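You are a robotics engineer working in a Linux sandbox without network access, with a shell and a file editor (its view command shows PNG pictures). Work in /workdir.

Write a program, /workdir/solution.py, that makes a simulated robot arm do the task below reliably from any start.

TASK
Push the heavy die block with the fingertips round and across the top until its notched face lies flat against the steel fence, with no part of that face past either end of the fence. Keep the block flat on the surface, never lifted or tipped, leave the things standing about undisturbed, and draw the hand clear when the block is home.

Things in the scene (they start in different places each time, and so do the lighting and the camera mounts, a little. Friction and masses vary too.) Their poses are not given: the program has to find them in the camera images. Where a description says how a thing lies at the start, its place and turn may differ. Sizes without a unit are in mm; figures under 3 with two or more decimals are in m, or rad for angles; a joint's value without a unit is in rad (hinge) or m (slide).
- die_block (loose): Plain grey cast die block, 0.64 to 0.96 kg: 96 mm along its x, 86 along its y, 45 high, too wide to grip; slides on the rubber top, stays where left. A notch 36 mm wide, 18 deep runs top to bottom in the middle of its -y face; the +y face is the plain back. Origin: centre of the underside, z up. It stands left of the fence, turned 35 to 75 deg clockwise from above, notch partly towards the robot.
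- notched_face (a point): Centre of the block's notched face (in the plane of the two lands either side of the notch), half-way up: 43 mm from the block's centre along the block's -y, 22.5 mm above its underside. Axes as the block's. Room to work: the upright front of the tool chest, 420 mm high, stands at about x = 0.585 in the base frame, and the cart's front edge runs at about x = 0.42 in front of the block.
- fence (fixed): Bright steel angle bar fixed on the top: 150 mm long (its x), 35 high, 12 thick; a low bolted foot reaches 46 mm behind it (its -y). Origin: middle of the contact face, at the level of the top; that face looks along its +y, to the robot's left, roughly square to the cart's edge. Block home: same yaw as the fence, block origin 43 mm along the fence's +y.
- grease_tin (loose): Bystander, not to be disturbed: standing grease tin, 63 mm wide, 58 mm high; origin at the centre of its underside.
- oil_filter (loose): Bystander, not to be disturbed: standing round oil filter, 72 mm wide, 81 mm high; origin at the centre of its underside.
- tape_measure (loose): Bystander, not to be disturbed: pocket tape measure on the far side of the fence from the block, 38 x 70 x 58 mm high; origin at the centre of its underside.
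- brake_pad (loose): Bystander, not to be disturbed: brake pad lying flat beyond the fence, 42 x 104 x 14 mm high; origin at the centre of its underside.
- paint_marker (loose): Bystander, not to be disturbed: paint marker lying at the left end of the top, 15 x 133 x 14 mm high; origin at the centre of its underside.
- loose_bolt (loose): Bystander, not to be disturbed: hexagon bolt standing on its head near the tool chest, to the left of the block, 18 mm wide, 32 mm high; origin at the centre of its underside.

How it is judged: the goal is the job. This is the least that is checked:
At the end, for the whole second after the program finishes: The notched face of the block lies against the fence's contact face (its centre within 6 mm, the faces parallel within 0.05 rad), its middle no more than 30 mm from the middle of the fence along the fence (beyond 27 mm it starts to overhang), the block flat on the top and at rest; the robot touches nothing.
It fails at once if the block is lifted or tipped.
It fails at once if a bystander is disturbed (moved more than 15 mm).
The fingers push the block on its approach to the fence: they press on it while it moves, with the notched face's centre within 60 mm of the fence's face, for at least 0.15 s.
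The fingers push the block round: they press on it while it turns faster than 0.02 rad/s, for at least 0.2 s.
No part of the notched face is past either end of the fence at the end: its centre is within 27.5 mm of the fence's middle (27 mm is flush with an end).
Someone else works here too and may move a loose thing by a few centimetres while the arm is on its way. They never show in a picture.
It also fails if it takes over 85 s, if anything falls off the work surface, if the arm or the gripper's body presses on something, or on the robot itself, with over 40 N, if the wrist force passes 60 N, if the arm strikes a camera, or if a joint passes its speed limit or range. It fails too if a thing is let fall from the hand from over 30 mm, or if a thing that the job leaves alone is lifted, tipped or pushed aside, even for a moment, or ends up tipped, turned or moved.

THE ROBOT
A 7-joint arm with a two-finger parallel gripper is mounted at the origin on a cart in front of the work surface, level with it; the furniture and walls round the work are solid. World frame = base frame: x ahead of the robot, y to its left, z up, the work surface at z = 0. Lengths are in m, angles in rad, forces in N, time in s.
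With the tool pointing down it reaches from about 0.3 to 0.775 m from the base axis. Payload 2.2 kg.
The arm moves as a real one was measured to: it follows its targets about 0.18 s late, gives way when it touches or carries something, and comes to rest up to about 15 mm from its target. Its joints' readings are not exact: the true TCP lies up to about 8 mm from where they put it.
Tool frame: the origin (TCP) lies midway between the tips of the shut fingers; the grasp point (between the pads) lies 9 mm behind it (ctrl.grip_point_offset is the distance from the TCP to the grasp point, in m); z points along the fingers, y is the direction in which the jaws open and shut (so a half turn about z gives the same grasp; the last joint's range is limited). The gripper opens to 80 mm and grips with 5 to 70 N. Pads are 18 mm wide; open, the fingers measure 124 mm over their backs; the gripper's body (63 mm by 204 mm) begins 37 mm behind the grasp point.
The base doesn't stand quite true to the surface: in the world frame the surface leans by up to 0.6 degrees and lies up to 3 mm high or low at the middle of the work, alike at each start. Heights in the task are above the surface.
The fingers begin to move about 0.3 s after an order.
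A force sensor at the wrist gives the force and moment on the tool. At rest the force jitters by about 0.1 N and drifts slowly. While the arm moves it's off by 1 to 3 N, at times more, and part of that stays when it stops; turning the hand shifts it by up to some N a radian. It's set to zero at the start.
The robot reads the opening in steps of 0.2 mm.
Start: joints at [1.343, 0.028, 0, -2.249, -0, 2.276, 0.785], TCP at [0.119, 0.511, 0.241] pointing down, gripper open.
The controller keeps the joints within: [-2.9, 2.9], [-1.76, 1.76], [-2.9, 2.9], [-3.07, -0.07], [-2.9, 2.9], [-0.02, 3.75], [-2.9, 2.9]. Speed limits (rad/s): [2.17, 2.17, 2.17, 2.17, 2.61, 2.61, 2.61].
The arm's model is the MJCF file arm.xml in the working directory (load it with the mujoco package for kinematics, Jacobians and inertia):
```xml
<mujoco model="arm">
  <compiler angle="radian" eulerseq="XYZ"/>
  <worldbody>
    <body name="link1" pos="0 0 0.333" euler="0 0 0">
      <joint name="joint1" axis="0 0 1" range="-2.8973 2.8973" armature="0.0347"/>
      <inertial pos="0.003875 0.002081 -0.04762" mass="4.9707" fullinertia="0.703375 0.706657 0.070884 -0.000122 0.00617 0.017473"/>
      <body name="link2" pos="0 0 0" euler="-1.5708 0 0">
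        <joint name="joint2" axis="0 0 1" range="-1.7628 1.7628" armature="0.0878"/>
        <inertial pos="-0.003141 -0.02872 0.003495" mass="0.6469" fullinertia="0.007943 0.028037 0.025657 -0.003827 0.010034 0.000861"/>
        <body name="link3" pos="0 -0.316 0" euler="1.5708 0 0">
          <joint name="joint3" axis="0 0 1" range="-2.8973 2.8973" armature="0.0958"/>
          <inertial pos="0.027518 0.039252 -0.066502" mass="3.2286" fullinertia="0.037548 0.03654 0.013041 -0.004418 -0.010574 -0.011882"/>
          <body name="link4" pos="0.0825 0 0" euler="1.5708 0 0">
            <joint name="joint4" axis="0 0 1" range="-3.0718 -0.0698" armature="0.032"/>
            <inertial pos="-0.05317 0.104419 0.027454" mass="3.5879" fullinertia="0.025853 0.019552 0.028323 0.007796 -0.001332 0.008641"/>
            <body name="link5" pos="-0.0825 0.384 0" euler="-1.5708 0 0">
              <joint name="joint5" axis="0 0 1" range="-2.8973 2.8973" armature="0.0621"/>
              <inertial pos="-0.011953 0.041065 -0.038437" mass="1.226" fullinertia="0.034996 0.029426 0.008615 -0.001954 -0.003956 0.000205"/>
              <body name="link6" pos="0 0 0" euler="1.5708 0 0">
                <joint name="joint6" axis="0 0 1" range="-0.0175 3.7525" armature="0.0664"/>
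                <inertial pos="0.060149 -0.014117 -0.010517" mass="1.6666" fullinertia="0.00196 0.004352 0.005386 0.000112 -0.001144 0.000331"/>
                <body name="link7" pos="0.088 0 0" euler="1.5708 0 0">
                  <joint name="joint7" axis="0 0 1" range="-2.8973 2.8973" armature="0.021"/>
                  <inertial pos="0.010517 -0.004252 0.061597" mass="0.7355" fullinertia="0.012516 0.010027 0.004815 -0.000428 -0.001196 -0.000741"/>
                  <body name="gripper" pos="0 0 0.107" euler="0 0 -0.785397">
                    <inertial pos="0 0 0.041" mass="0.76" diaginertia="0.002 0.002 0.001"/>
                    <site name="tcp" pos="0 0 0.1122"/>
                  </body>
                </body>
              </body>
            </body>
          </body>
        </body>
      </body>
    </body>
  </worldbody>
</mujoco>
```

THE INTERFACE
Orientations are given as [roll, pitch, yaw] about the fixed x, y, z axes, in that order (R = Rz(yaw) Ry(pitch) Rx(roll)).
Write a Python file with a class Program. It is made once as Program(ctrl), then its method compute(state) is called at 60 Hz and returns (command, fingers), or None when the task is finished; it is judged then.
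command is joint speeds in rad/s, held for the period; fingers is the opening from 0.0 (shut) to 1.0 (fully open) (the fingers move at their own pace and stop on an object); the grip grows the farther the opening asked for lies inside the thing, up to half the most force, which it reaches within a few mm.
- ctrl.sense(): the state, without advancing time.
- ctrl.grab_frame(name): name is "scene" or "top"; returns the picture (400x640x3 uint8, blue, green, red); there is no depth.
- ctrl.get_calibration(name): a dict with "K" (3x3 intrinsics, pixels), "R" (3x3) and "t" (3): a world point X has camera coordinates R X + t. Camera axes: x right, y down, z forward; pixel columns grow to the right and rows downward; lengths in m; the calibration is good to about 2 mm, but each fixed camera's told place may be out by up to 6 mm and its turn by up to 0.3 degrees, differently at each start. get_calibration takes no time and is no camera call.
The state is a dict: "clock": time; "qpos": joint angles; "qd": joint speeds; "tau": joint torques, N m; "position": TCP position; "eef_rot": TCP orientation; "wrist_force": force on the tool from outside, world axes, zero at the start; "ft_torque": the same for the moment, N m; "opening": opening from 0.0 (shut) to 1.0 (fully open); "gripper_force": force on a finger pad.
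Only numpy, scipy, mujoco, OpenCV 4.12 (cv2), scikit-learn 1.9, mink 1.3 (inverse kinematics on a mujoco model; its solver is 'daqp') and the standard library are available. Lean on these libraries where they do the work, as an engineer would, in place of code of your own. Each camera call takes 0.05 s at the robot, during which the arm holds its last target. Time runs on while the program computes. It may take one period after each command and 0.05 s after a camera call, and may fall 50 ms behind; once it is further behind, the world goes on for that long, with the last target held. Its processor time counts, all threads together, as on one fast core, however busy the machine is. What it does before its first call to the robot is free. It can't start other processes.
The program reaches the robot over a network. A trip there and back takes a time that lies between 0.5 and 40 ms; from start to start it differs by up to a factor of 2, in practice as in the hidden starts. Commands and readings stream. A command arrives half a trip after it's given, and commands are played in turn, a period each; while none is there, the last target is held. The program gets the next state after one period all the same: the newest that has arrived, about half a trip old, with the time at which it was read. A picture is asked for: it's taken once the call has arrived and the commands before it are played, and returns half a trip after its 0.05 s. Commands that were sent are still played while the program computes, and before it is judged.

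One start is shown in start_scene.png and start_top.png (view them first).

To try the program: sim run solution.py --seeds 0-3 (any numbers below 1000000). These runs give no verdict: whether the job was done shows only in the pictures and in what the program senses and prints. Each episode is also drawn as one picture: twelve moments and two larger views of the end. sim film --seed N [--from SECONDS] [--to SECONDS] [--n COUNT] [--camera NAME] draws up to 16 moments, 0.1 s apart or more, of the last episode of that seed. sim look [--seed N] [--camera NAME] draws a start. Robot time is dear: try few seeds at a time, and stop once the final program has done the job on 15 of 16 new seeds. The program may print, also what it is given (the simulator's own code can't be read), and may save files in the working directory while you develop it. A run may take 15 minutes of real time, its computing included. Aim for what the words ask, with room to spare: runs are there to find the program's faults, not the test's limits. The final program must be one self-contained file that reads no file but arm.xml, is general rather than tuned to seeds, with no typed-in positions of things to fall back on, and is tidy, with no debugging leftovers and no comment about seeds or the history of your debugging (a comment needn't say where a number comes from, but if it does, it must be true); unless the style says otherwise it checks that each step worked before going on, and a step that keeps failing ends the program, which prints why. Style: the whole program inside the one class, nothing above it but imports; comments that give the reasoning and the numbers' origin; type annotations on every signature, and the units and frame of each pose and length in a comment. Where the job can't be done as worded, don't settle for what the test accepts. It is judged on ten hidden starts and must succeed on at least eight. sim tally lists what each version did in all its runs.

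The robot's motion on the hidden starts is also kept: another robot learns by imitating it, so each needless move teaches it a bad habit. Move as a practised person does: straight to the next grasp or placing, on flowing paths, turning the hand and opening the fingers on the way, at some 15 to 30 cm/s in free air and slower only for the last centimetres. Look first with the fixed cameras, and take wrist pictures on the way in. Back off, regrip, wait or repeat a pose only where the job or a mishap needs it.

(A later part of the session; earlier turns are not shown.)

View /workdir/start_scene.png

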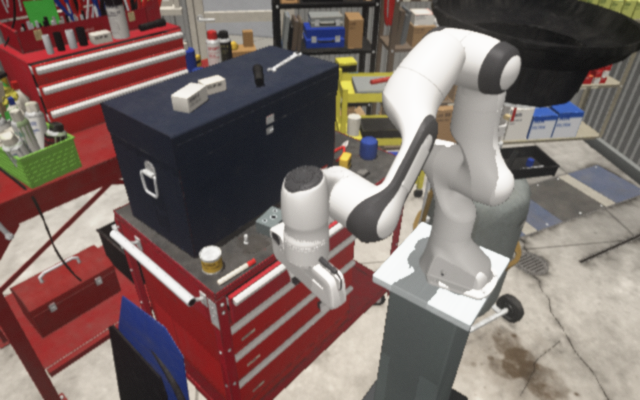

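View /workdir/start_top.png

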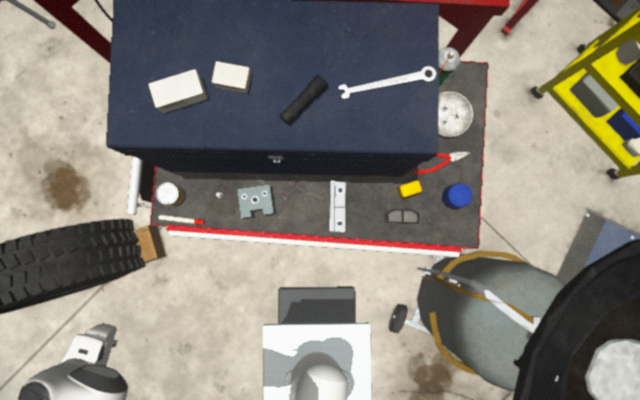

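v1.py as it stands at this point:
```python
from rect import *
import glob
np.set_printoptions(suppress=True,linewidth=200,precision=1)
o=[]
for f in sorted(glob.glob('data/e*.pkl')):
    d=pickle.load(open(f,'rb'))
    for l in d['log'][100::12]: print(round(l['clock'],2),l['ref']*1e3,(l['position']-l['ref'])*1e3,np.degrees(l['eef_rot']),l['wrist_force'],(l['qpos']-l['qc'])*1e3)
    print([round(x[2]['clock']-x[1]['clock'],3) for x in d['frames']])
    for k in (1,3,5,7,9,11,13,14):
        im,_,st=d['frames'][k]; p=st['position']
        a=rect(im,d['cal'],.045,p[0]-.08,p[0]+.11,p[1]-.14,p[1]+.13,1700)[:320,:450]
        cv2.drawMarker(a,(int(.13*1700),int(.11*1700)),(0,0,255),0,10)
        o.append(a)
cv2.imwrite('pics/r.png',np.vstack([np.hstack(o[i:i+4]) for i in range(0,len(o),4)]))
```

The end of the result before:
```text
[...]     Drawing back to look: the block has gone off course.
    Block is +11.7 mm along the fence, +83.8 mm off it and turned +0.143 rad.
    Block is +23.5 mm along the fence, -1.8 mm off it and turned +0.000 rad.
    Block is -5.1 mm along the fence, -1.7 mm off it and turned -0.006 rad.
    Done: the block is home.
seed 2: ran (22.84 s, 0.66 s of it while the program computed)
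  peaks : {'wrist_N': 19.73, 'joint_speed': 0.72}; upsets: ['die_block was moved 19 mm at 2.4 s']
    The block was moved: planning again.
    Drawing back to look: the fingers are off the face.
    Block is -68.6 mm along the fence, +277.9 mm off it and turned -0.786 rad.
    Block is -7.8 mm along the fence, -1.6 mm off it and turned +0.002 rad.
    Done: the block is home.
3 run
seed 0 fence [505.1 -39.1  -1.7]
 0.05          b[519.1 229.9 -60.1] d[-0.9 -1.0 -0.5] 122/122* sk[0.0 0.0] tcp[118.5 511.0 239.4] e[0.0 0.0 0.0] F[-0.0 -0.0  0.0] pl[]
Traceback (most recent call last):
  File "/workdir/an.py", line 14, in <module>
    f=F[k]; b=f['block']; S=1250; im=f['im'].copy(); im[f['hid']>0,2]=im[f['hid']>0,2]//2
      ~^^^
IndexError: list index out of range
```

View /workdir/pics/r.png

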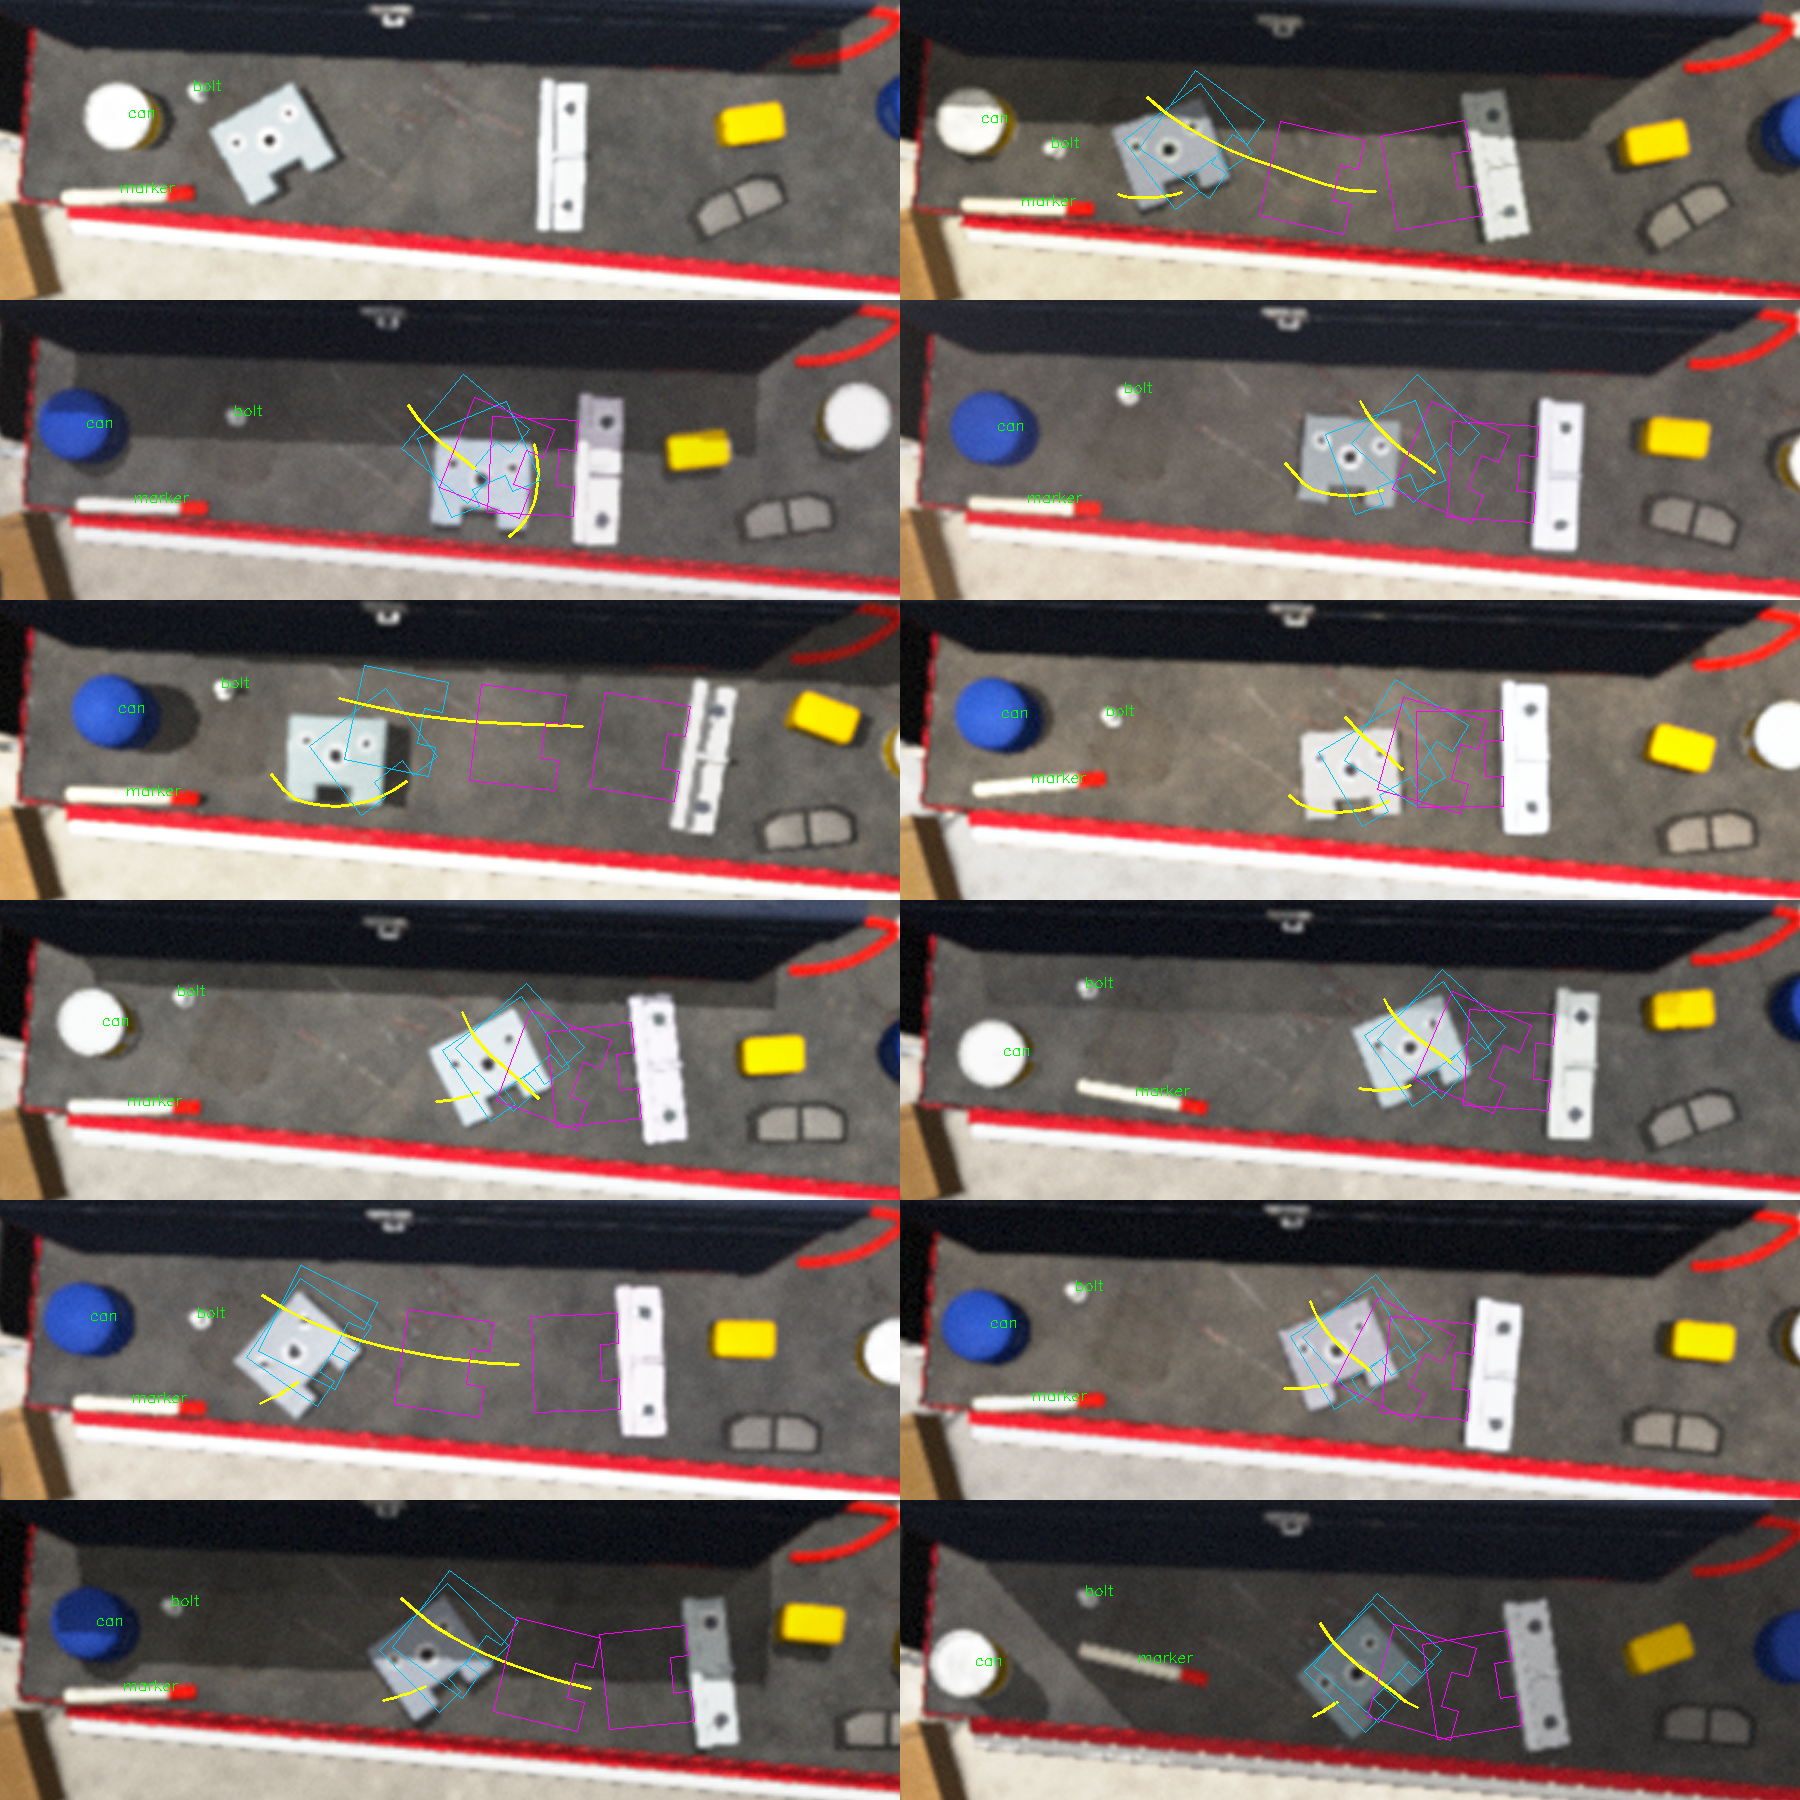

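```bash
cd /workdir; python an.py 1 2
```

View /workdir/pics/r.png

```text
seed 1 fence [492.6 -72.9  10.3]
 0.05 reach nb b[509.4 230.4 -70.7] d[-0.6 -1.7 -0.8] 116/122* sk[0.0 0.0] tcp[118.5 511.0 239.4] e[-0.1  0.1  0.0] F[-0.0 -0.0  0.1] pl[[-24  36  -4  -5  -5  -4]]
 1.97 reach nb b[509.4 230.4 -70.8] d[-0.0 -0.0 -0.1] 119/122 sk[0.0 0.0] tcp[379.9 346.5 157.0] e[-12.8   6.2  10.4] F[-4.2  1.2 -0.2] pl[[-24  36  -4  -5  -5  -4]]
 2.53 reach nb b[509.4 230.6 -71.0] d[ 0.0  0.2 -0.2] 95/100 sk[0.0 0.0] tcp[460.8 306.6  98.3] e[1.2 8.0 8.9] F[-4.1  0.5 -0.5] pl[[-24  36  -4  -5  -5  -4]]
 2.99 push  nb b[509.4 230.6 -71.2] d[-0.0 -0.0 -0.2] 96/100 sk[0.0 0.0] tcp[458.9 300.5  30.8] e[-1.2  3.3  0.6] F[-4.8  0.6 -1.6] pl[[-24  35  -3  -5  -5  -4]]
 3.29 push  nb b[509.3 230.6 -71.2] d[-0.1  0.0 -0.0] 86/89 sk[0.0 0.0] tcp[462.0 290.0  18.2] e[-0.1 -1.3 -8.8] F[-4.2  0.8 -1.0] pl[[-25  36  -3  -4  -4  -4]]
 3.59 push  nb b[509.2 230.7 -71.4] d[-0.0  0.1 -0.2] 71/75 sk[0.0 0.0] tcp[467.3 284.8  20.9] e[ 2.9  0.4 -6.1] F[-4.3  0.7 -1.5] pl[[-21  37  -4  -6  -6  -5]]
 3.89 push  nb b[509.4 230.4 -70.5] d[-0.3  1.2 -0.6] 73/77 sk[0.0 0.0] tcp[469.1 280.1  26.2] e[ 3.7  3.2 -0.8] F[-4.4  1.6 -1.4] pl[[-21  36  -5  -6  -7  -5]]
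 4.19 push  nb b[509.1 228.1 -66.5] d[-1.7  2.4 -0.5] 81/83 sk[-1.2  2.8] tcp[464.6 272.5  28.6] e[0.9 4.2 1.6] F[-4.6  1.4 -1.9] pl[[-23  35  -3  -4  -4  -4]]
 4.49 push  nb b[510.1 222.5 -57.6] d[-2.2  1.4  1.7] 93/96 sk[-2.1  3.2] tcp[461.5 259.5  28.5] e[-0.5  2.9  1.5] F[-4.9  2.3 -0.8] pl[[-23  30  -1  -1  -2  -1]]
 4.80 push  nb b[513.4 215.3 -45.9] d[-3.0  1.5  2.3] 92/95 sk[-3.2  3.1] tcp[461.1 241.5  28.4] e[-0.8  1.4  1.4] F[-5.1  2.2 -0.2] pl[[-23  24   1   0   0   0]]
 5.10 push  nb b[517.0 208.5 -34.0] d[-3.9 -0.1  3.6] 95/97 sk[-4.0  2.8] tcp[463.6 225.0  28.4] e[-1.2  0.3  1.4] F[-5.5  2.4  0.0] pl[[-19  18   0   0   0   0]]
 5.40 push  nb b[522.0 203.4 -24.1] d[-4.2  0.3  2.2] 93/95 sk[-5.5  2.1] tcp[469.4 210.0  28.6] e[-1.4  0.3  1.6] F[-6.1  1.2 -0.3] pl[[-19  12  -1  -1  -1  -1]]
 5.70 reach b  b[529.8 198.7 -12.5] d[-3.3 -0.6  3.0] 91/91 sk[-6.7  1.4] tcp[477.9 196.6  29.7] e[-0.8 -0.6  2.7] F[-6.2  0.4 -2.5] pl[[  2 232  -3  -6  -9  -9]]
 7.72 push  b  b[534.1 198.1  -6.4] d[ 4.3 -0.6  6.1] 61/63 sk[-10.2  -5.4] tcp[564.0 264.9  27.8] e[-2.5 -2.5 -3.6] F[-3.9  0.9 -0.4] pl[[  1 232   5   0 -10 -14]]
 8.02 push  b  b[534.3 197.5  -6.5] d[0.6 4.9 0.6] 40/40 sk[-10.4  -5.9] tcp[566.6 259.5  17.9] e[ 0.5  2.4 -9.1] F[-5.2  2.1 -1.4] pl[[  3 231   0  -4 -12 -13]]
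 8.32 push  b  b[533.1 188.8  -7.3] d[ 2.1  6.7 -1.2] 14/14 sk[-10.4  -5.9] tcp[574.4 250.1  27.3] e[7.6 9.0 0.3] F[-4.3  2.6 -1.1] pl[[ 11 225 -21 -22 -20  -9]]
 8.62 push  b  b[526.4 175.7  -5.4] d[ 1.6  8.6 -6.1] 8/8 sk[-10.4  -5.9] tcp[572.8 232.2  31.5] e[8.9 5.0 4.5] F[-2.8  2.6 -1.0] pl[[ 19 240 -26 -26 -26 -26]]
 8.93 push  b  b[519.7 164.5  -5.2] d[ 3.2  8.0 -5.4] 7/9 sk[-10.4  -5.9] tcp[564.2 222.0  31.3] e[5.7 3.4 4.3] F[-2.9  2.2 -0.5] pl[[ 17 219 -26 -26 -26 -23]]
 9.22 push  b  b[513.4 153.7  -4.5] d[ 5.7  7.5 -3.9] 12/12 sk[-10.4  -5.9] tcp[555.9 212.4  31.0] e[2.7 2.1 4.0] F[-2.0  2.4  0.8] pl[[ 16 199 -26 -26 -26 -15]]
 9.53 push  b  b[514.5 151.6  -7.7] d[ 6.2  6.8 -4.2] 18/19 sk[-9.2 -3.1] tcp[549.1 204.4  30.7] e[1.2 2.2 3.7] F[-2.6  2.7  1.7] pl[[  7 184 -17 -18 -13  -8]]
 9.82 push  b  b[509.5 142.7  -5.4] d[-0.7  1.3  0.6] 21/21 sk[-8.5 -1.2] tcp[542.8 194.9  30.5] e[1.4 3.0 3.5] F[-2.2  3.3  3.2] pl[[  8 175 -19 -20 -13  -7]]
10.12 push  b  b[503.5 128.6  -3.5] d[ 0.3  0.9 -0.9] 17/21 sk[-8.2  0.4] tcp[534.9 180.1  30.3] e[1.6 2.0 3.3] F[-2.2  3.3  4.5] pl[[  8 160 -19 -19 -12  -7]]
10.43 push  b  b[494.8 115.5   2.8] d[-2.8  2.3  3.3] 17/20 sk[-8.4  2.3] tcp[526.1 164.8  30.2] e[1.3 1.3 3.2] F[-2.2  3.7  5.5] pl[[ 13 148 -26 -26 -18 -10]]
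10.73 push  b  b[490.5  98.0   2.1] d[ 1.0 -4.2 -3.2] 26/31 sk[-8.1  2.7] tcp[517.6 151.6  30.1] e[1.0 1.4 3.1] F[-2.2  3.7  5.9] pl[[  9 128 -23 -22 -11  -3]]
11.03 push  b  b[484.8  84.6   6.2] d[-1.2 -0.1  0.7] 29/33 sk[-8.2  3.0] tcp[508.4 138.4  30.0] e[0.9 1.6 3.0] F[-2.3  4.1  7.2] pl[[ 11 115 -26 -22 -12  -9]]
11.33 withd b  b[479.6  68.5  12.0] d[-1.1 -3.2  2.8] 30/30 sk[-8.4  2.7] tcp[498.6 125.2  29.6] e[0.5 1.7 2.6] F[-2.2  5.0  7.7] pl[[ 17 101 -26 -26 -15 -25]]
12.95 reach b  b[474.5  55.2  18.5] d[-0.1  1.7 -2.1] 112/112* sk[-8.4  2.7] tcp[406.8 164.8 119.9] e[-12.8  -1.6 -10.1] F[-4.3  0.3 -0.2] pl[[ 7 84 -3 -5 -8 -8]]
14.30 push  b  b[474.3  55.3  18.5] d[-0.3  0.1  0.0] 76/76 sk[-8.4  2.7] tcp[469.5 127.8  33.9] e[0.5 4.1 2.0] F[-4.4  0.6 -1.5] pl[[  9  84 -11 -11  -8  -5]]
14.60 push  b  b[474.2  55.3  18.8] d[-0.1  0.0  0.3] 65/65 sk[-8.4  2.7] tcp[475.7 123.3  21.1] e[ 4.1  7.4 -5.9] F[-4.0  1.0 -1.3] pl[[ 15  85 -22 -21 -16  -3]]
14.91 push  b  b[474.2  55.1  18.8] d[-0.0 -0.3 -0.0] 46/46 sk[-8.4  2.7] tcp[483.5 114.2  26.8] e[ 9.4  5.6 -0.2] F[-4.5  0.4 -0.6] pl[[ 20  86 -26 -26 -17 -20]]
15.21 push  b  b[474.9  52.6  17.6] d[ 0.9 -1.4 -1.2] 38/38 sk[-8.1  2.3] tcp[484.0 110.2  28.2] e[8.7 8.6 1.2] F[-3.1  2.7 -0.7] pl[[ 18  83 -26 -23 -15 -18]]
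15.51 push  b  b[473.5  43.7  19.9] d[0.3 4.5 1.9] 45/45 sk[-8.0  2.3] tcp[475.3  97.7  27.7] e[1.6 6.7 0.7] F[-2.4  3.5 -0.2] pl[[ 12  72 -18 -16  -7  -1]]
15.81 push  b  b[473.2  25.0  27.2] d[-1.3  2.0  7.1] 48/49 sk[-8.6  2.4] tcp[468.7  76.6  27.5] e[-3.5  1.5  0.5] F[-3.7  2.6 -0.1] pl[[11 55  3  0 -6 -7]]
16.11 push  b  b[475.0   9.2  31.0] d[-2.7 -7.1  7.8] 48/48 sk[-8.9  2.5] tcp[469.3  61.5  27.9] e[-7.4  1.1  0.9] F[-4.9  1.6 -1.9] pl[[13 40 10  8  1 -3]]
16.41 push  b  b[479.9  -3.8  27.9] d[-1.6 -4.1  3.8] 44/46 sk[-9.2  2.6] tcp[478.4  49.1  27.8] e[-10.1  -0.5   0.8] F[-5.7  1.9  1.1] pl[[15 26 11 12  8  4]]
16.72 push  b  b[488.4 -13.6  16.2] d[ 1.3  0.8 -2.4] 36/41 sk[-9.1  2.7] tcp[495.2  40.2  27.5] e[-7.5 -0.4  0.5] F[-6.6  2.3  2.6] pl[[11 13  4  4  3  2]]
17.02 seat  b  b[492.2 -26.4  10.3] d[-0.7 -1.0 -2.4] 24/88* sk[-9.1  2.7] tcp[510.6  32.3  27.5] e[-3.6 -0.7  0.5] F[-9.8  4.6  7.0] pl[[14  1  0  0  0  0]]
19.15 reach fb b[507.8 -25.3  10.3] d[ 0.6 -1.4  0.1] 104/122* sk[-9.1  2.7] tcp[434.8  56.4 130.5] e[ 2.6 -7.8  0.5] F[-4.4 -0.9 -1.0] pl[[-1 25 -2 -3 -2 -5]]
21.39 push  fb b[507.8 -25.3  10.3] d[0.1 0.0 0.1] 1/10 sk[-9.1  2.7] tcp[593.4  -1.0  41.7] e[-4.7  3.2 10.1] F[-7.4  0.4  2.1] pl[[-5 19  2  2  1 -4]]
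21.69 push  fb b[507.8 -25.3  10.3] d[0.0 0.0 0.0] 0/9 sk[-9.1  2.7] tcp[593.7  -3.2  14.3] e[  3.1   2.4 -12.7] F[-6.8  1.6 -1.3] pl[[-3 24  1  0 -1 -6]]
21.99 push  fb b[507.8 -25.3  10.3] d[0.0 0.0 0.0] 0/9 sk[-9.1  2.7] tcp[593.4  -3.5  15.5] e[ 10.1   3.4 -11.5] F[-5.1  0.6 -1.9] pl[[-2 25  0 -1 -1 -6]]
22.30 push  fb b[507.8 -25.3  10.3] d[0.0 0.0 0.0] 0/2 sk[-9.1  2.7] tcp[589.5  -7.0  23.7] e[13.9  1.3 -3.3] F[-3.9  0.3 -0.6] pl[[ 0 24 -4 -4 -3 -6]]
22.60 push  fb b[507.8 -25.3  10.3] d[0.0 0.0 0.0] 0/2 sk[-9.1  2.7] tcp[583.0  -7.6  28.2] e[14.5  2.0  1.2] F[-1.9  1.0 -1.0] pl[[ 0 25 -3 -3 -3 -6]]
22.90 push  fb b[499.0 -26.5  10.3] d[0.0 0.0 0.0] 0/0 sk[-9.1  2.7] tcp[572.8  -9.1  30.2] e[12.1  1.8  3.2] F[-1.6  0.7 -1.2] pl[[ 0 16 -4 -3 -3 -4]]
23.20 reach b  b[483.2 -28.4  10.3] d[0.0 0.0 0.0] 0/0 sk[-9.1  2.7] tcp[559.7 -11.0  30.5] e[7.7 1.0 3.5] F[-1.3  0.8 -0.8] pl[[0 0 0 0 0 0]]
24.67 seat  b  b[478.4 -27.7   7.4] d[-4.8  0.7 -2.9] 38/47 sk[-10.0  -0.3] tcp[491.5  38.1  26.2] e[ 6.8  0.1 -0.8] F[-5.2  0.9 -1.0] pl[[10  0 -1 -1 -1  0]]
27.20       b  b[479.9 -30.3  10.0] d[ 1.6 -2.7  2.6] 104/122 sk[-10.0  -0.3] tcp[413.2  43.0 118.4] e[ -5.2 -10.0 -11.6] F[-4.1  0.3 -0.6] pl[[10  0 -1 -1 -1  0]]
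seed 2 fence [ 506.5 -182.2   -9.5]
 0.05 reach nb b[503.0 164.6 -93.1] d[ 0.5 -0.7 -2.5] 120/122* sk[0.0 0.0] tcp[118.5 511.0 239.4] e[-0.1  0.1  0.0] F[-0.0  0.0 -0.1] pl[[-27  75  -4  -5  -5  -4]]
 2.25 reach nb b[503.0 164.6 -93.0] d[-0.0  0.0  0.0] 119/122 sk[0.0 0.0] tcp[409.3 302.9 155.3] e[-10.6   7.7  10.8] F[-2.2 -1.2  0.2] pl[[-27  75  -4  -5  -5  -4]]
 2.84 reach nb b[519.8 155.7 -92.3] d[-0.7  1.0  0.7] 87/89* sk[0.0 0.0] tcp[489.6 252.6  94.6] e[2.3 5.6 6.0] F[-0.9 -1.2 -0.7] pl[[-29  48  -8 -11 -13 -10]]
 4.07 push  nb b[519.7 155.7 -92.4] d[-0.1  0.0 -0.0] 78/78 sk[0.0 0.0] tcp[492.4 233.9  32.5] e[-8.2 -2.6  1.7] F[-0.6 -0.5 -0.8] pl[[-37  49  -9 -12 -13 -10]]
 4.37 push  nb b[519.7 155.7 -92.5] d[ 0.0 -0.0 -0.1] 74/74 sk[0.0 0.0] tcp[491.6 230.0  21.9] e[-8.7 -0.1 -5.1] F[-3.6  1.5  2.9] pl[[-38  53  -9 -12 -13 -10]]
 4.67 push  nb b[522.6 152.4 -92.7] d[ 2.8 -3.2 -0.2] 73/73 sk[-0.3 -5.8] tcp[495.5 225.1  22.8] e[-4.5  2.3 -4.2] F[-2.7  1.4 -0.2] pl[[-37  53 -12 -15 -16 -12]]
 4.97 push  nb b[527.9 145.5 -90.7] d[ 5.4 -6.9  2.0] 73/73 sk[-1.9 -7.1] tcp[501.3 217.2  26.5] e[ 6.9  2.9 -0.5] F[-1.5  1.0 -0.8] pl[[-34  53 -17 -23 -23 -17]]
 5.28 push  nb b[526.9 143.4 -86.4] d[-0.2  1.0 -0.8] 67/67 sk[-2.5 -6.0] tcp[493.7 207.9  30.0] e[12.1  2.3  3.0] F[-0.3  0.7 -0.3] pl[[-33  52 -18 -24 -23 -16]]
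 5.58 push  nb b[524.4 138.9 -76.5] d[-1.5  1.7 -0.1] 91/91 sk[-3.1 -5.6] tcp[477.1 196.1  30.1] e[8.3 0.4 3.1] F[-1.1  1.3  0.3] pl[[-35  45 -17 -21 -20 -14]]
 5.88 push  nb b[522.7 135.3 -68.3] d[-1.9  2.6 -2.2] 106/107 sk[-2.7 -5.8] tcp[460.3 183.3  28.1] e[ 1.6 -0.0  1.1] F[-0.8 -0.0  0.2] pl[[-43  38 -12 -15 -13  -8]]
 6.18 withd nb b[522.0 133.4 -63.2] d[-1.7  2.2 -2.6] 114/114 sk[-2.7 -5.8] tcp[449.6 171.3  26.4] e[-3.4  3.6 -0.6] F[-1.4  1.3  0.3] pl[[-43  38 -12 -15 -13  -8]]
 7.65 reach lb b[522.0 129.8 -54.5] d[ 0.0 -3.6  8.6] 103/103 sk[-2.7 -5.8] tcp[460.7 205.5 136.2] e[-1.2 -0.1  6.2] F[-1.4 -1.2 -0.4] pl[[-1 15 -3 -4 -3 -2]]
 9.63 push  lb b[522.2 129.7 -54.2] d[ 0.1 -0.0  0.3] 74/74 sk[-2.7 -5.8] tcp[488.8  65.4  40.0] e[0.9 5.3 9.0] F[-1.4 -1.5 -0.8] pl[[ 3 14 -5 -5 -4 -3]]
 9.93 push  lb b[522.9 130.2 -53.2] d[0.7 0.4 1.0] 66/66 sk[-2.7 -5.8] tcp[496.1  67.9  25.3] e[ 2.7  3.9 -1.7] F[-3.0 -1.7 -0.0] pl[[ 2 13 -4 -4 -3 -2]]
10.24 push  lb b[524.2 130.5 -50.9] d[1.3 0.3 2.3] 65/65 sk[ 1.8 -4.4] tcp[499.5  67.6  25.6] e[-0.1 -0.9 -1.4] F[-2.9 -1.9 -0.8] pl[[ 1 12 -3 -3 -2 -2]]
10.54 push  lb b[526.6 132.7 -47.0] d[-0.8 -0.3 -0.7] 61/61 sk[ 2.3 -4.2] tcp[507.4  68.9  25.9] e[-1.7 -2.8 -1.1] F[-2.6 -1.7 -1.7] pl[[ 1 10 -2 -2 -1 -1]]
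10.84 reach b  b[533.3 138.4 -35.2] d[ 0.0 -1.5  1.4] 52/52 sk[ 2.4 -4.1] tcp[522.7  71.8  26.6] e[-1.0 -2.1 -0.4] F[-2.6 -1.9 -1.3] pl[[-13 280   8  13  17  15]]
13.11 push  b  b[535.6 139.5 -29.8] d[2.3 1.1 5.4] 26/26 sk[ 0.3 -6.7] tcp[570.4 209.1  32.4] e[ 0.1 -2.4  0.5] F[-0.3 -0.3 -0.1] pl[[ -8 281   1   6  12  13]]
13.42 push  b  b[535.7 139.0 -28.9] d[ 2.3  4.2 -0.2] 16/16 sk[-0.4 -7.8] tcp[570.8 202.4  21.3] e[ 7.1  0.7 -5.7] F[-1.4 -0.1 -0.4] pl[[ -5 283  -5   0   9  12]]
13.72 push  b  b[532.0 132.4 -26.9] d[ 3.5  6.3 -1.9] 14/14 sk[-0.4 -7.8] tcp[568.5 193.8  29.9] e[13.9  4.8  2.9] F[ 0.2  1.0 -0.5] pl[[ -2 278 -11  -6   7  12]]
14.02 push  b  b[528.1 130.4 -24.3] d[ 2.6  8.1 -1.1] 24/24 sk[ 0.1 -6.4] tcp[555.3 183.7  32.3] e[9.6 5.0 5.3] F[-0.5  0.3 -0.7] pl[[ -6 271  -1   3  10  12]]
14.32 push  b  b[520.0 120.7 -17.8] d[-2.8  3.3  3.6] 33/33 sk[ 0.2 -5.1] tcp[543.8 173.6  31.8] e[5.4 4.1 4.8] F[0.1 3.1 1.2] pl[[ -4 260  -4   0   8  11]]
14.62 push  b  b[512.5 102.3 -12.7] d[-1.3  0.5  1.2] 36/36 sk[-0.1 -4.1] tcp[532.9 155.4  31.3] e[ 3.6 -0.0  4.3] F[-0.2  2.6  3.5] pl[[ -1 243 -10  -6   6  11]]
14.93 push  b  b[505.9  88.5  -6.9] d[-2.0 -0.8  2.6] 39/39 sk[-0.5 -3.4] tcp[522.6 143.2  31.0] e[2.6 0.5 4.0] F[-0.3  2.9  3.9] pl[[  5 232 -23 -17   2  11]]
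15.22 push  b  b[497.6  74.3  -1.8] d[-2.4 -1.6  0.5] 41/41 sk[-0.6 -3.2] tcp[510.8 131.3  29.5] e[1.8 0.4 2.5] F[0.8 2.6 3.6] pl[[  9 219 -26 -24  -8  23]]
15.53 push  b  b[490.4  62.0   2.9] d[-0.8  1.9  0.1] 50/50 sk[-0.4 -3.3] tcp[495.9 120.8  25.4] e[-1.8  1.6 -1.6] F[-0.1  1.7  2.6] pl[[  7 205 -24 -18   3  13]]
15.83 push  b  b[484.5  52.0  10.5] d[-2.2  2.3  3.6] 51/51 sk[-0.5 -3.2] tcp[484.5 111.0  25.0] e[-3.2  5.2 -2.0] F[-0.4  2.9  2.9] pl[[  7 193 -22 -16   3  12]]
16.13 push  b  b[481.1  38.0  16.0] d[-1.2  1.7  1.8] 54/54 sk[-0.6 -3.1] tcp[477.1  96.1  24.6] e[-3.7  4.3 -2.4] F[-0.3  2.9  0.8] pl[[  7 179 -18 -13   4  11]]
16.43 push  b  b[481.0  19.8  20.5] d[-0.1 -0.1  1.6] 58/58 sk[-0.8 -3.0] tcp[474.1  77.6  24.7] e[-2.8  1.5 -2.3] F[-0.7  2.6  0.6] pl[[  8 160 -15 -10   4  10]]
16.73 push  b  b[480.8   1.7  24.1] d[-2.4 -1.2  2.3] 68/68 sk[-0.6 -3.1] tcp[471.9  60.0  24.9] e[-4.1  0.0 -2.1] F[-2.0  1.7  0.3] pl[[  9 143 -15 -10   5  11]]
17.04 push  b  b[481.9 -14.5  25.0] d[-1.7 -0.4  0.4] 66/66 sk[-0.4 -3.1] tcp[473.5  44.0  25.3] e[-4.1  0.8 -1.7] F[-1.9  1.8 -1.0] pl[[ 10 126 -18 -12   6  14]]
17.34 push  b  b[483.5 -29.7  24.7] d[-0.7 -0.2 -1.2] 65/65 sk[-0.1 -3.0] tcp[475.7  28.7  25.9] e[-3.9  1.1 -1.1] F[-1.8  2.2 -1.9] pl[[ 11 111 -20 -13   9  17]]
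17.64 push  b  b[485.4 -45.2  23.1] d[-0.0  0.2 -2.7] 64/64 sk[ 0.2 -2.8] tcp[477.8  12.9  27.5] e[-2.9  1.4  0.5] F[-1.9  1.5 -1.8] pl[[ 10  95 -18 -10  12  19]]
17.94 push  b  b[487.0 -61.1  21.9] d[-0.5  0.4 -1.8] 55/55 sk[ 0.3 -2.6] tcp[481.8  -3.2  29.3] e[-0.0  1.6  2.3] F[-2.2  1.2 -2.1] pl[[ 12  78 -22 -11  15  22]]
18.25 push  b  b[490.9 -77.5  15.5] d[ 2.3  2.2 -7.1] 50/50 sk[ 0.4 -2.1] tcp[489.8 -20.4  32.4] e[6.4 1.1 5.4] F[-1.2  1.8 -1.6] pl[[ 11  59 -19  -8  16  23]]
18.55 push  b  b[491.0 -93.5  12.5] d[-0.3 -0.1 -2.7] 51/51 sk[ 0.8 -1.8] tcp[490.5 -36.2  32.5] e[6.1 0.9 5.5] F[-1.5  2.8  0.1] pl[[10 43 -7  1 18 22]]
18.85 push  b  b[ 490.2 -107.5   12.2] d[-2.4 -1.7  2.6] 51/51 sk[ 1.0 -1.5] tcp[489.2 -50.6  31.8] e[2.2 2.4 4.8] F[-0.5  3.0  2.6] pl[[ 9 30 13 19 23 21]]
19.15 push  b  b[ 489.3 -120.2   13.0] d[-3.3 -7.7  4.2] 51/51 sk[ 1.0 -1.6] tcp[488.3 -61.9  28.2] e[-6.4  5.0  1.2] F[-3.3  5.7  7.1] pl[[10 20 26 26 26 26]]
19.46 push  b  b[ 494.2 -125.5    4.5] d[-0.8  3.1  0.2] 45/45 sk[ 1.2 -1.2] tcp[501.9 -69.7  28.4] e[-5.4  8.3  1.4] F[-1.3  6.7  6.0] pl[[12 12 26 26 26 26]]
19.76 seat  b  b[ 501.2 -135.8   -9.6] d[ 3.0 -2.2 -5.8] 37/39 sk[ 0.8 -1.9] tcp[516.2 -78.4  27.8] e[-2.9  8.4  0.8] F[-7.4 11.4 13.7] pl[[-1  0  0  0  0  0]]
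21.49       b  b[ 506.1 -137.3   -9.4] d[ 4.9 -1.5  0.2] 112/122 sk[ 0.8 -1.9] tcp[441.7 -41.4 125.3] e[ 0.4  0.5 -4.7] F[-1.7 -0.6 -0.0] pl[[-1  0  0  0  0  0]]
```

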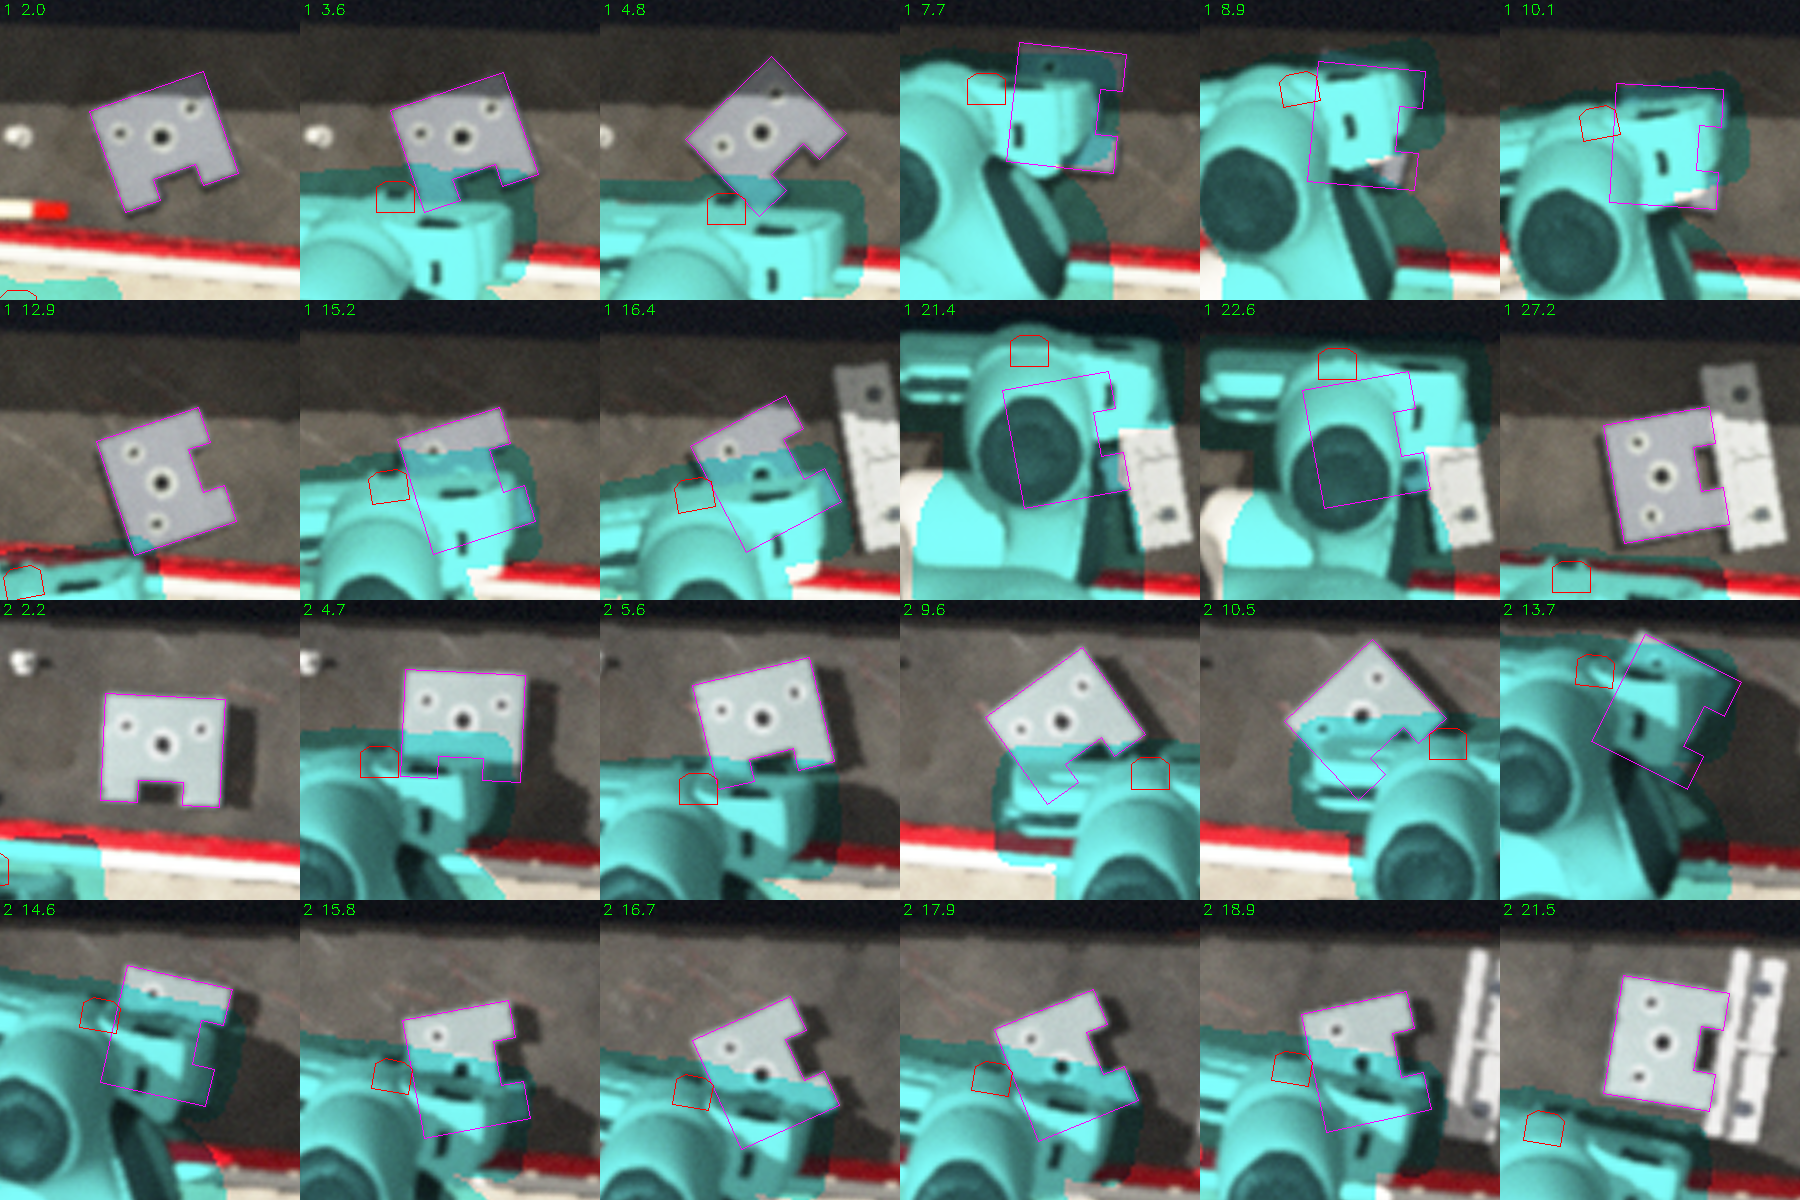

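```bash
cd /workdir; cp data/run1.pkl data/ida.pkl; cp data/run2.pkl data/idb.pkl; cat > id2.py <<'E'
import numpy as np,pickle,glob,mujoco
from scipy.signal import savgol_filter as sg
from scipy.optimize import least_squares
np.set_printoptions(suppress=True,linewidth=200,precision=3)
m=mujoco.MjModel.from_xml_path('arm.xml'); D=mujoco.MjData(m); h=1/240
def MJ(q,qd):
    D.qpos[:]=q;D.qvel[:]=qd;m.opt.gravity[:]=0;mujoco.mj_forward(m,D); J=np.zeros((6,7)); mujoco.mj_jacSite(m,D,J[:3],J[3:],0)
    Jf=np.zeros((6,7)); mujoco.mj_jacBody(m,D,Jf[:3],Jf[3:],m.body('gripper').id)
    M=np.zeros((7,7))
    for i in range(7): mujoco.mj_mulM(m,D,M[i],np.eye(7)[i])
    return M,J,Jf,D.qfrc_bias.copy()
def load(f):
    d=pickle.load(open(f,'rb')); L=d.get('L') or d['log']
    if 'cmd' in L[0]: L=L[:-1]; qc=L[0]['qpos']+np.cumsum([l['cmd'] for l in L],0)/60
    else: qc=np.array([l['qc'] for l in L])
    t=np.array([l['clock'] for l in L]); T=np.arange(t[2],t[-1],h); I=lambda t,a:np.array([np.interp(T,t,c) for c in np.array(a).T]).T
    tt=np.c_[t[2:]-1/60+1e-4,t[2:]].ravel(); qq=np.stack([qc[:-2],qc[1:-1]],1).reshape(-1,7)
    q,qd,F=[I(t,[l[k] for l in L]) for k in('qpos','qd','wrist_force')]
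    k=np.searchsorted(T,2.9); F=F-F[k-20:k].mean(0); F[:k]=0
    M,J,Jf,C=map(np.array,zip(*[MJ(a,b) for a,b in zip(q,qd)]))
    return dict(q=q,qd=qd,qc=I(np.maximum.accumulate(tt),qq),M=M,J=J,Jf=Jf,ext=np.einsum('tij,ti->tj',J[:,:3],F)-C)
x0=np.r_[40,30,50,25,35,25,10, 4,6,5,5,3,2,1, 400,15,37,2, 1,1,1,1,.8,.3,.4, np.zeros(7), .02,.05]
sc=np.r_[x0[:25],np.ones(7)*.5,.02,.1]
def step(x,q,v,z,qc,M,Jf,ext):
    # x:(P,n) q:(P,S,7)
    x=x[:,None]; e=qc-q
    w=np.repeat(x[...,14:16],3,-1)*np.einsum('sij,psj->psi',Jf,e)-np.repeat(x[...,16:18],3,-1)*np.einsum('sij,psj->psi',Jf,v)
    z=np.clip(z+v*h/1e-3,-1,1)
    tau=x[...,:7]*e-x[...,7:14]*v+np.einsum('sij,psi->psj',Jf,w)-x[...,18:25]*z+x[...,25:32]+ext
    v=v+h*np.linalg.solve(M+abs(x[...,33,None,None])*np.eye(7),tau[...,None])[...,0]
    return q+v*h,v,z
if __name__=='__main__':
    Ls=[load(f) for f in glob.glob('data/e*.pkl')+glob.glob('data/id?.pkl')]; N=480
    S={k:np.stack([l[k][i:i+N] for l in Ls for i in range(0,len(l['q'])-N,N)],1) for k in Ls[0]}
    S['vc']=np.stack([((l['qc']-l['qc'][np.maximum(np.arange(len(l['q']))-8,0)])/(8*h))[i:i+N] for l in Ls for i in range(0,len(l['q'])-N,N)],1)
    def res(X):
        q=np.tile(S['q'][0],(len(X),1,1)); v=np.tile(S['qd'][0],(len(X),1,1)); z=np.tanh(v/.01); o=[]
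        for t in range(N):
            if t%12==0 and t>40:
                e=q-S['q'][t]; o.append(np.concatenate([e*.3,np.einsum('sij,psj->psi',S['J'][t][:,:3],e)],-1))
            q,v,z=step(X,q,v,z,S['qc'][t]-X[:,32,None,None]*S['vc'][t],S['M'][t],S['Jf'][t],S['ext'][t])
        return np.c_[np.stack(o,1).reshape(len(X),-1)*1e3,(X-x0)/sc*3]
    def jac(x):
        r=res(x+np.r_[np.zeros((1,len(x))),np.diag(sc*1e-3)]); return (r[1:]-r[0]).T/(sc*1e-3)
    print(res(x0[None]).std())
    f=least_squares(lambda x:res(x[None])[0],x0,jac,x_scale=sc,max_nfev=15); x=f.x
    print(f.fun[:-34].reshape(-1,10).std(0)); [print(a) for a in np.split(x,[7,14,18,25,32])]; np.save('data/plant.npy',x)
E
time python id2.py
```

```text
4.143366065807537
[0.579 0.743 0.414 0.75  0.305 0.491 0.506 1.002 0.964 0.726]
[39.696 27.334 55.543 22.228 46.654 31.679 13.825]
[4.642 5.724 7.467 5.058 4.319 2.775 1.519]
[436.435  20.847  40.145   2.822]
[0.795 1.213 0.692 0.995 1.118 0.761 0.695]
[ 0.48   0.834  0.435 -0.493 -0.057 -0.102  0.011]
[0.061 0.057]

real	0m8.092s
user	0m12.689s
sys	0m0.391s
```

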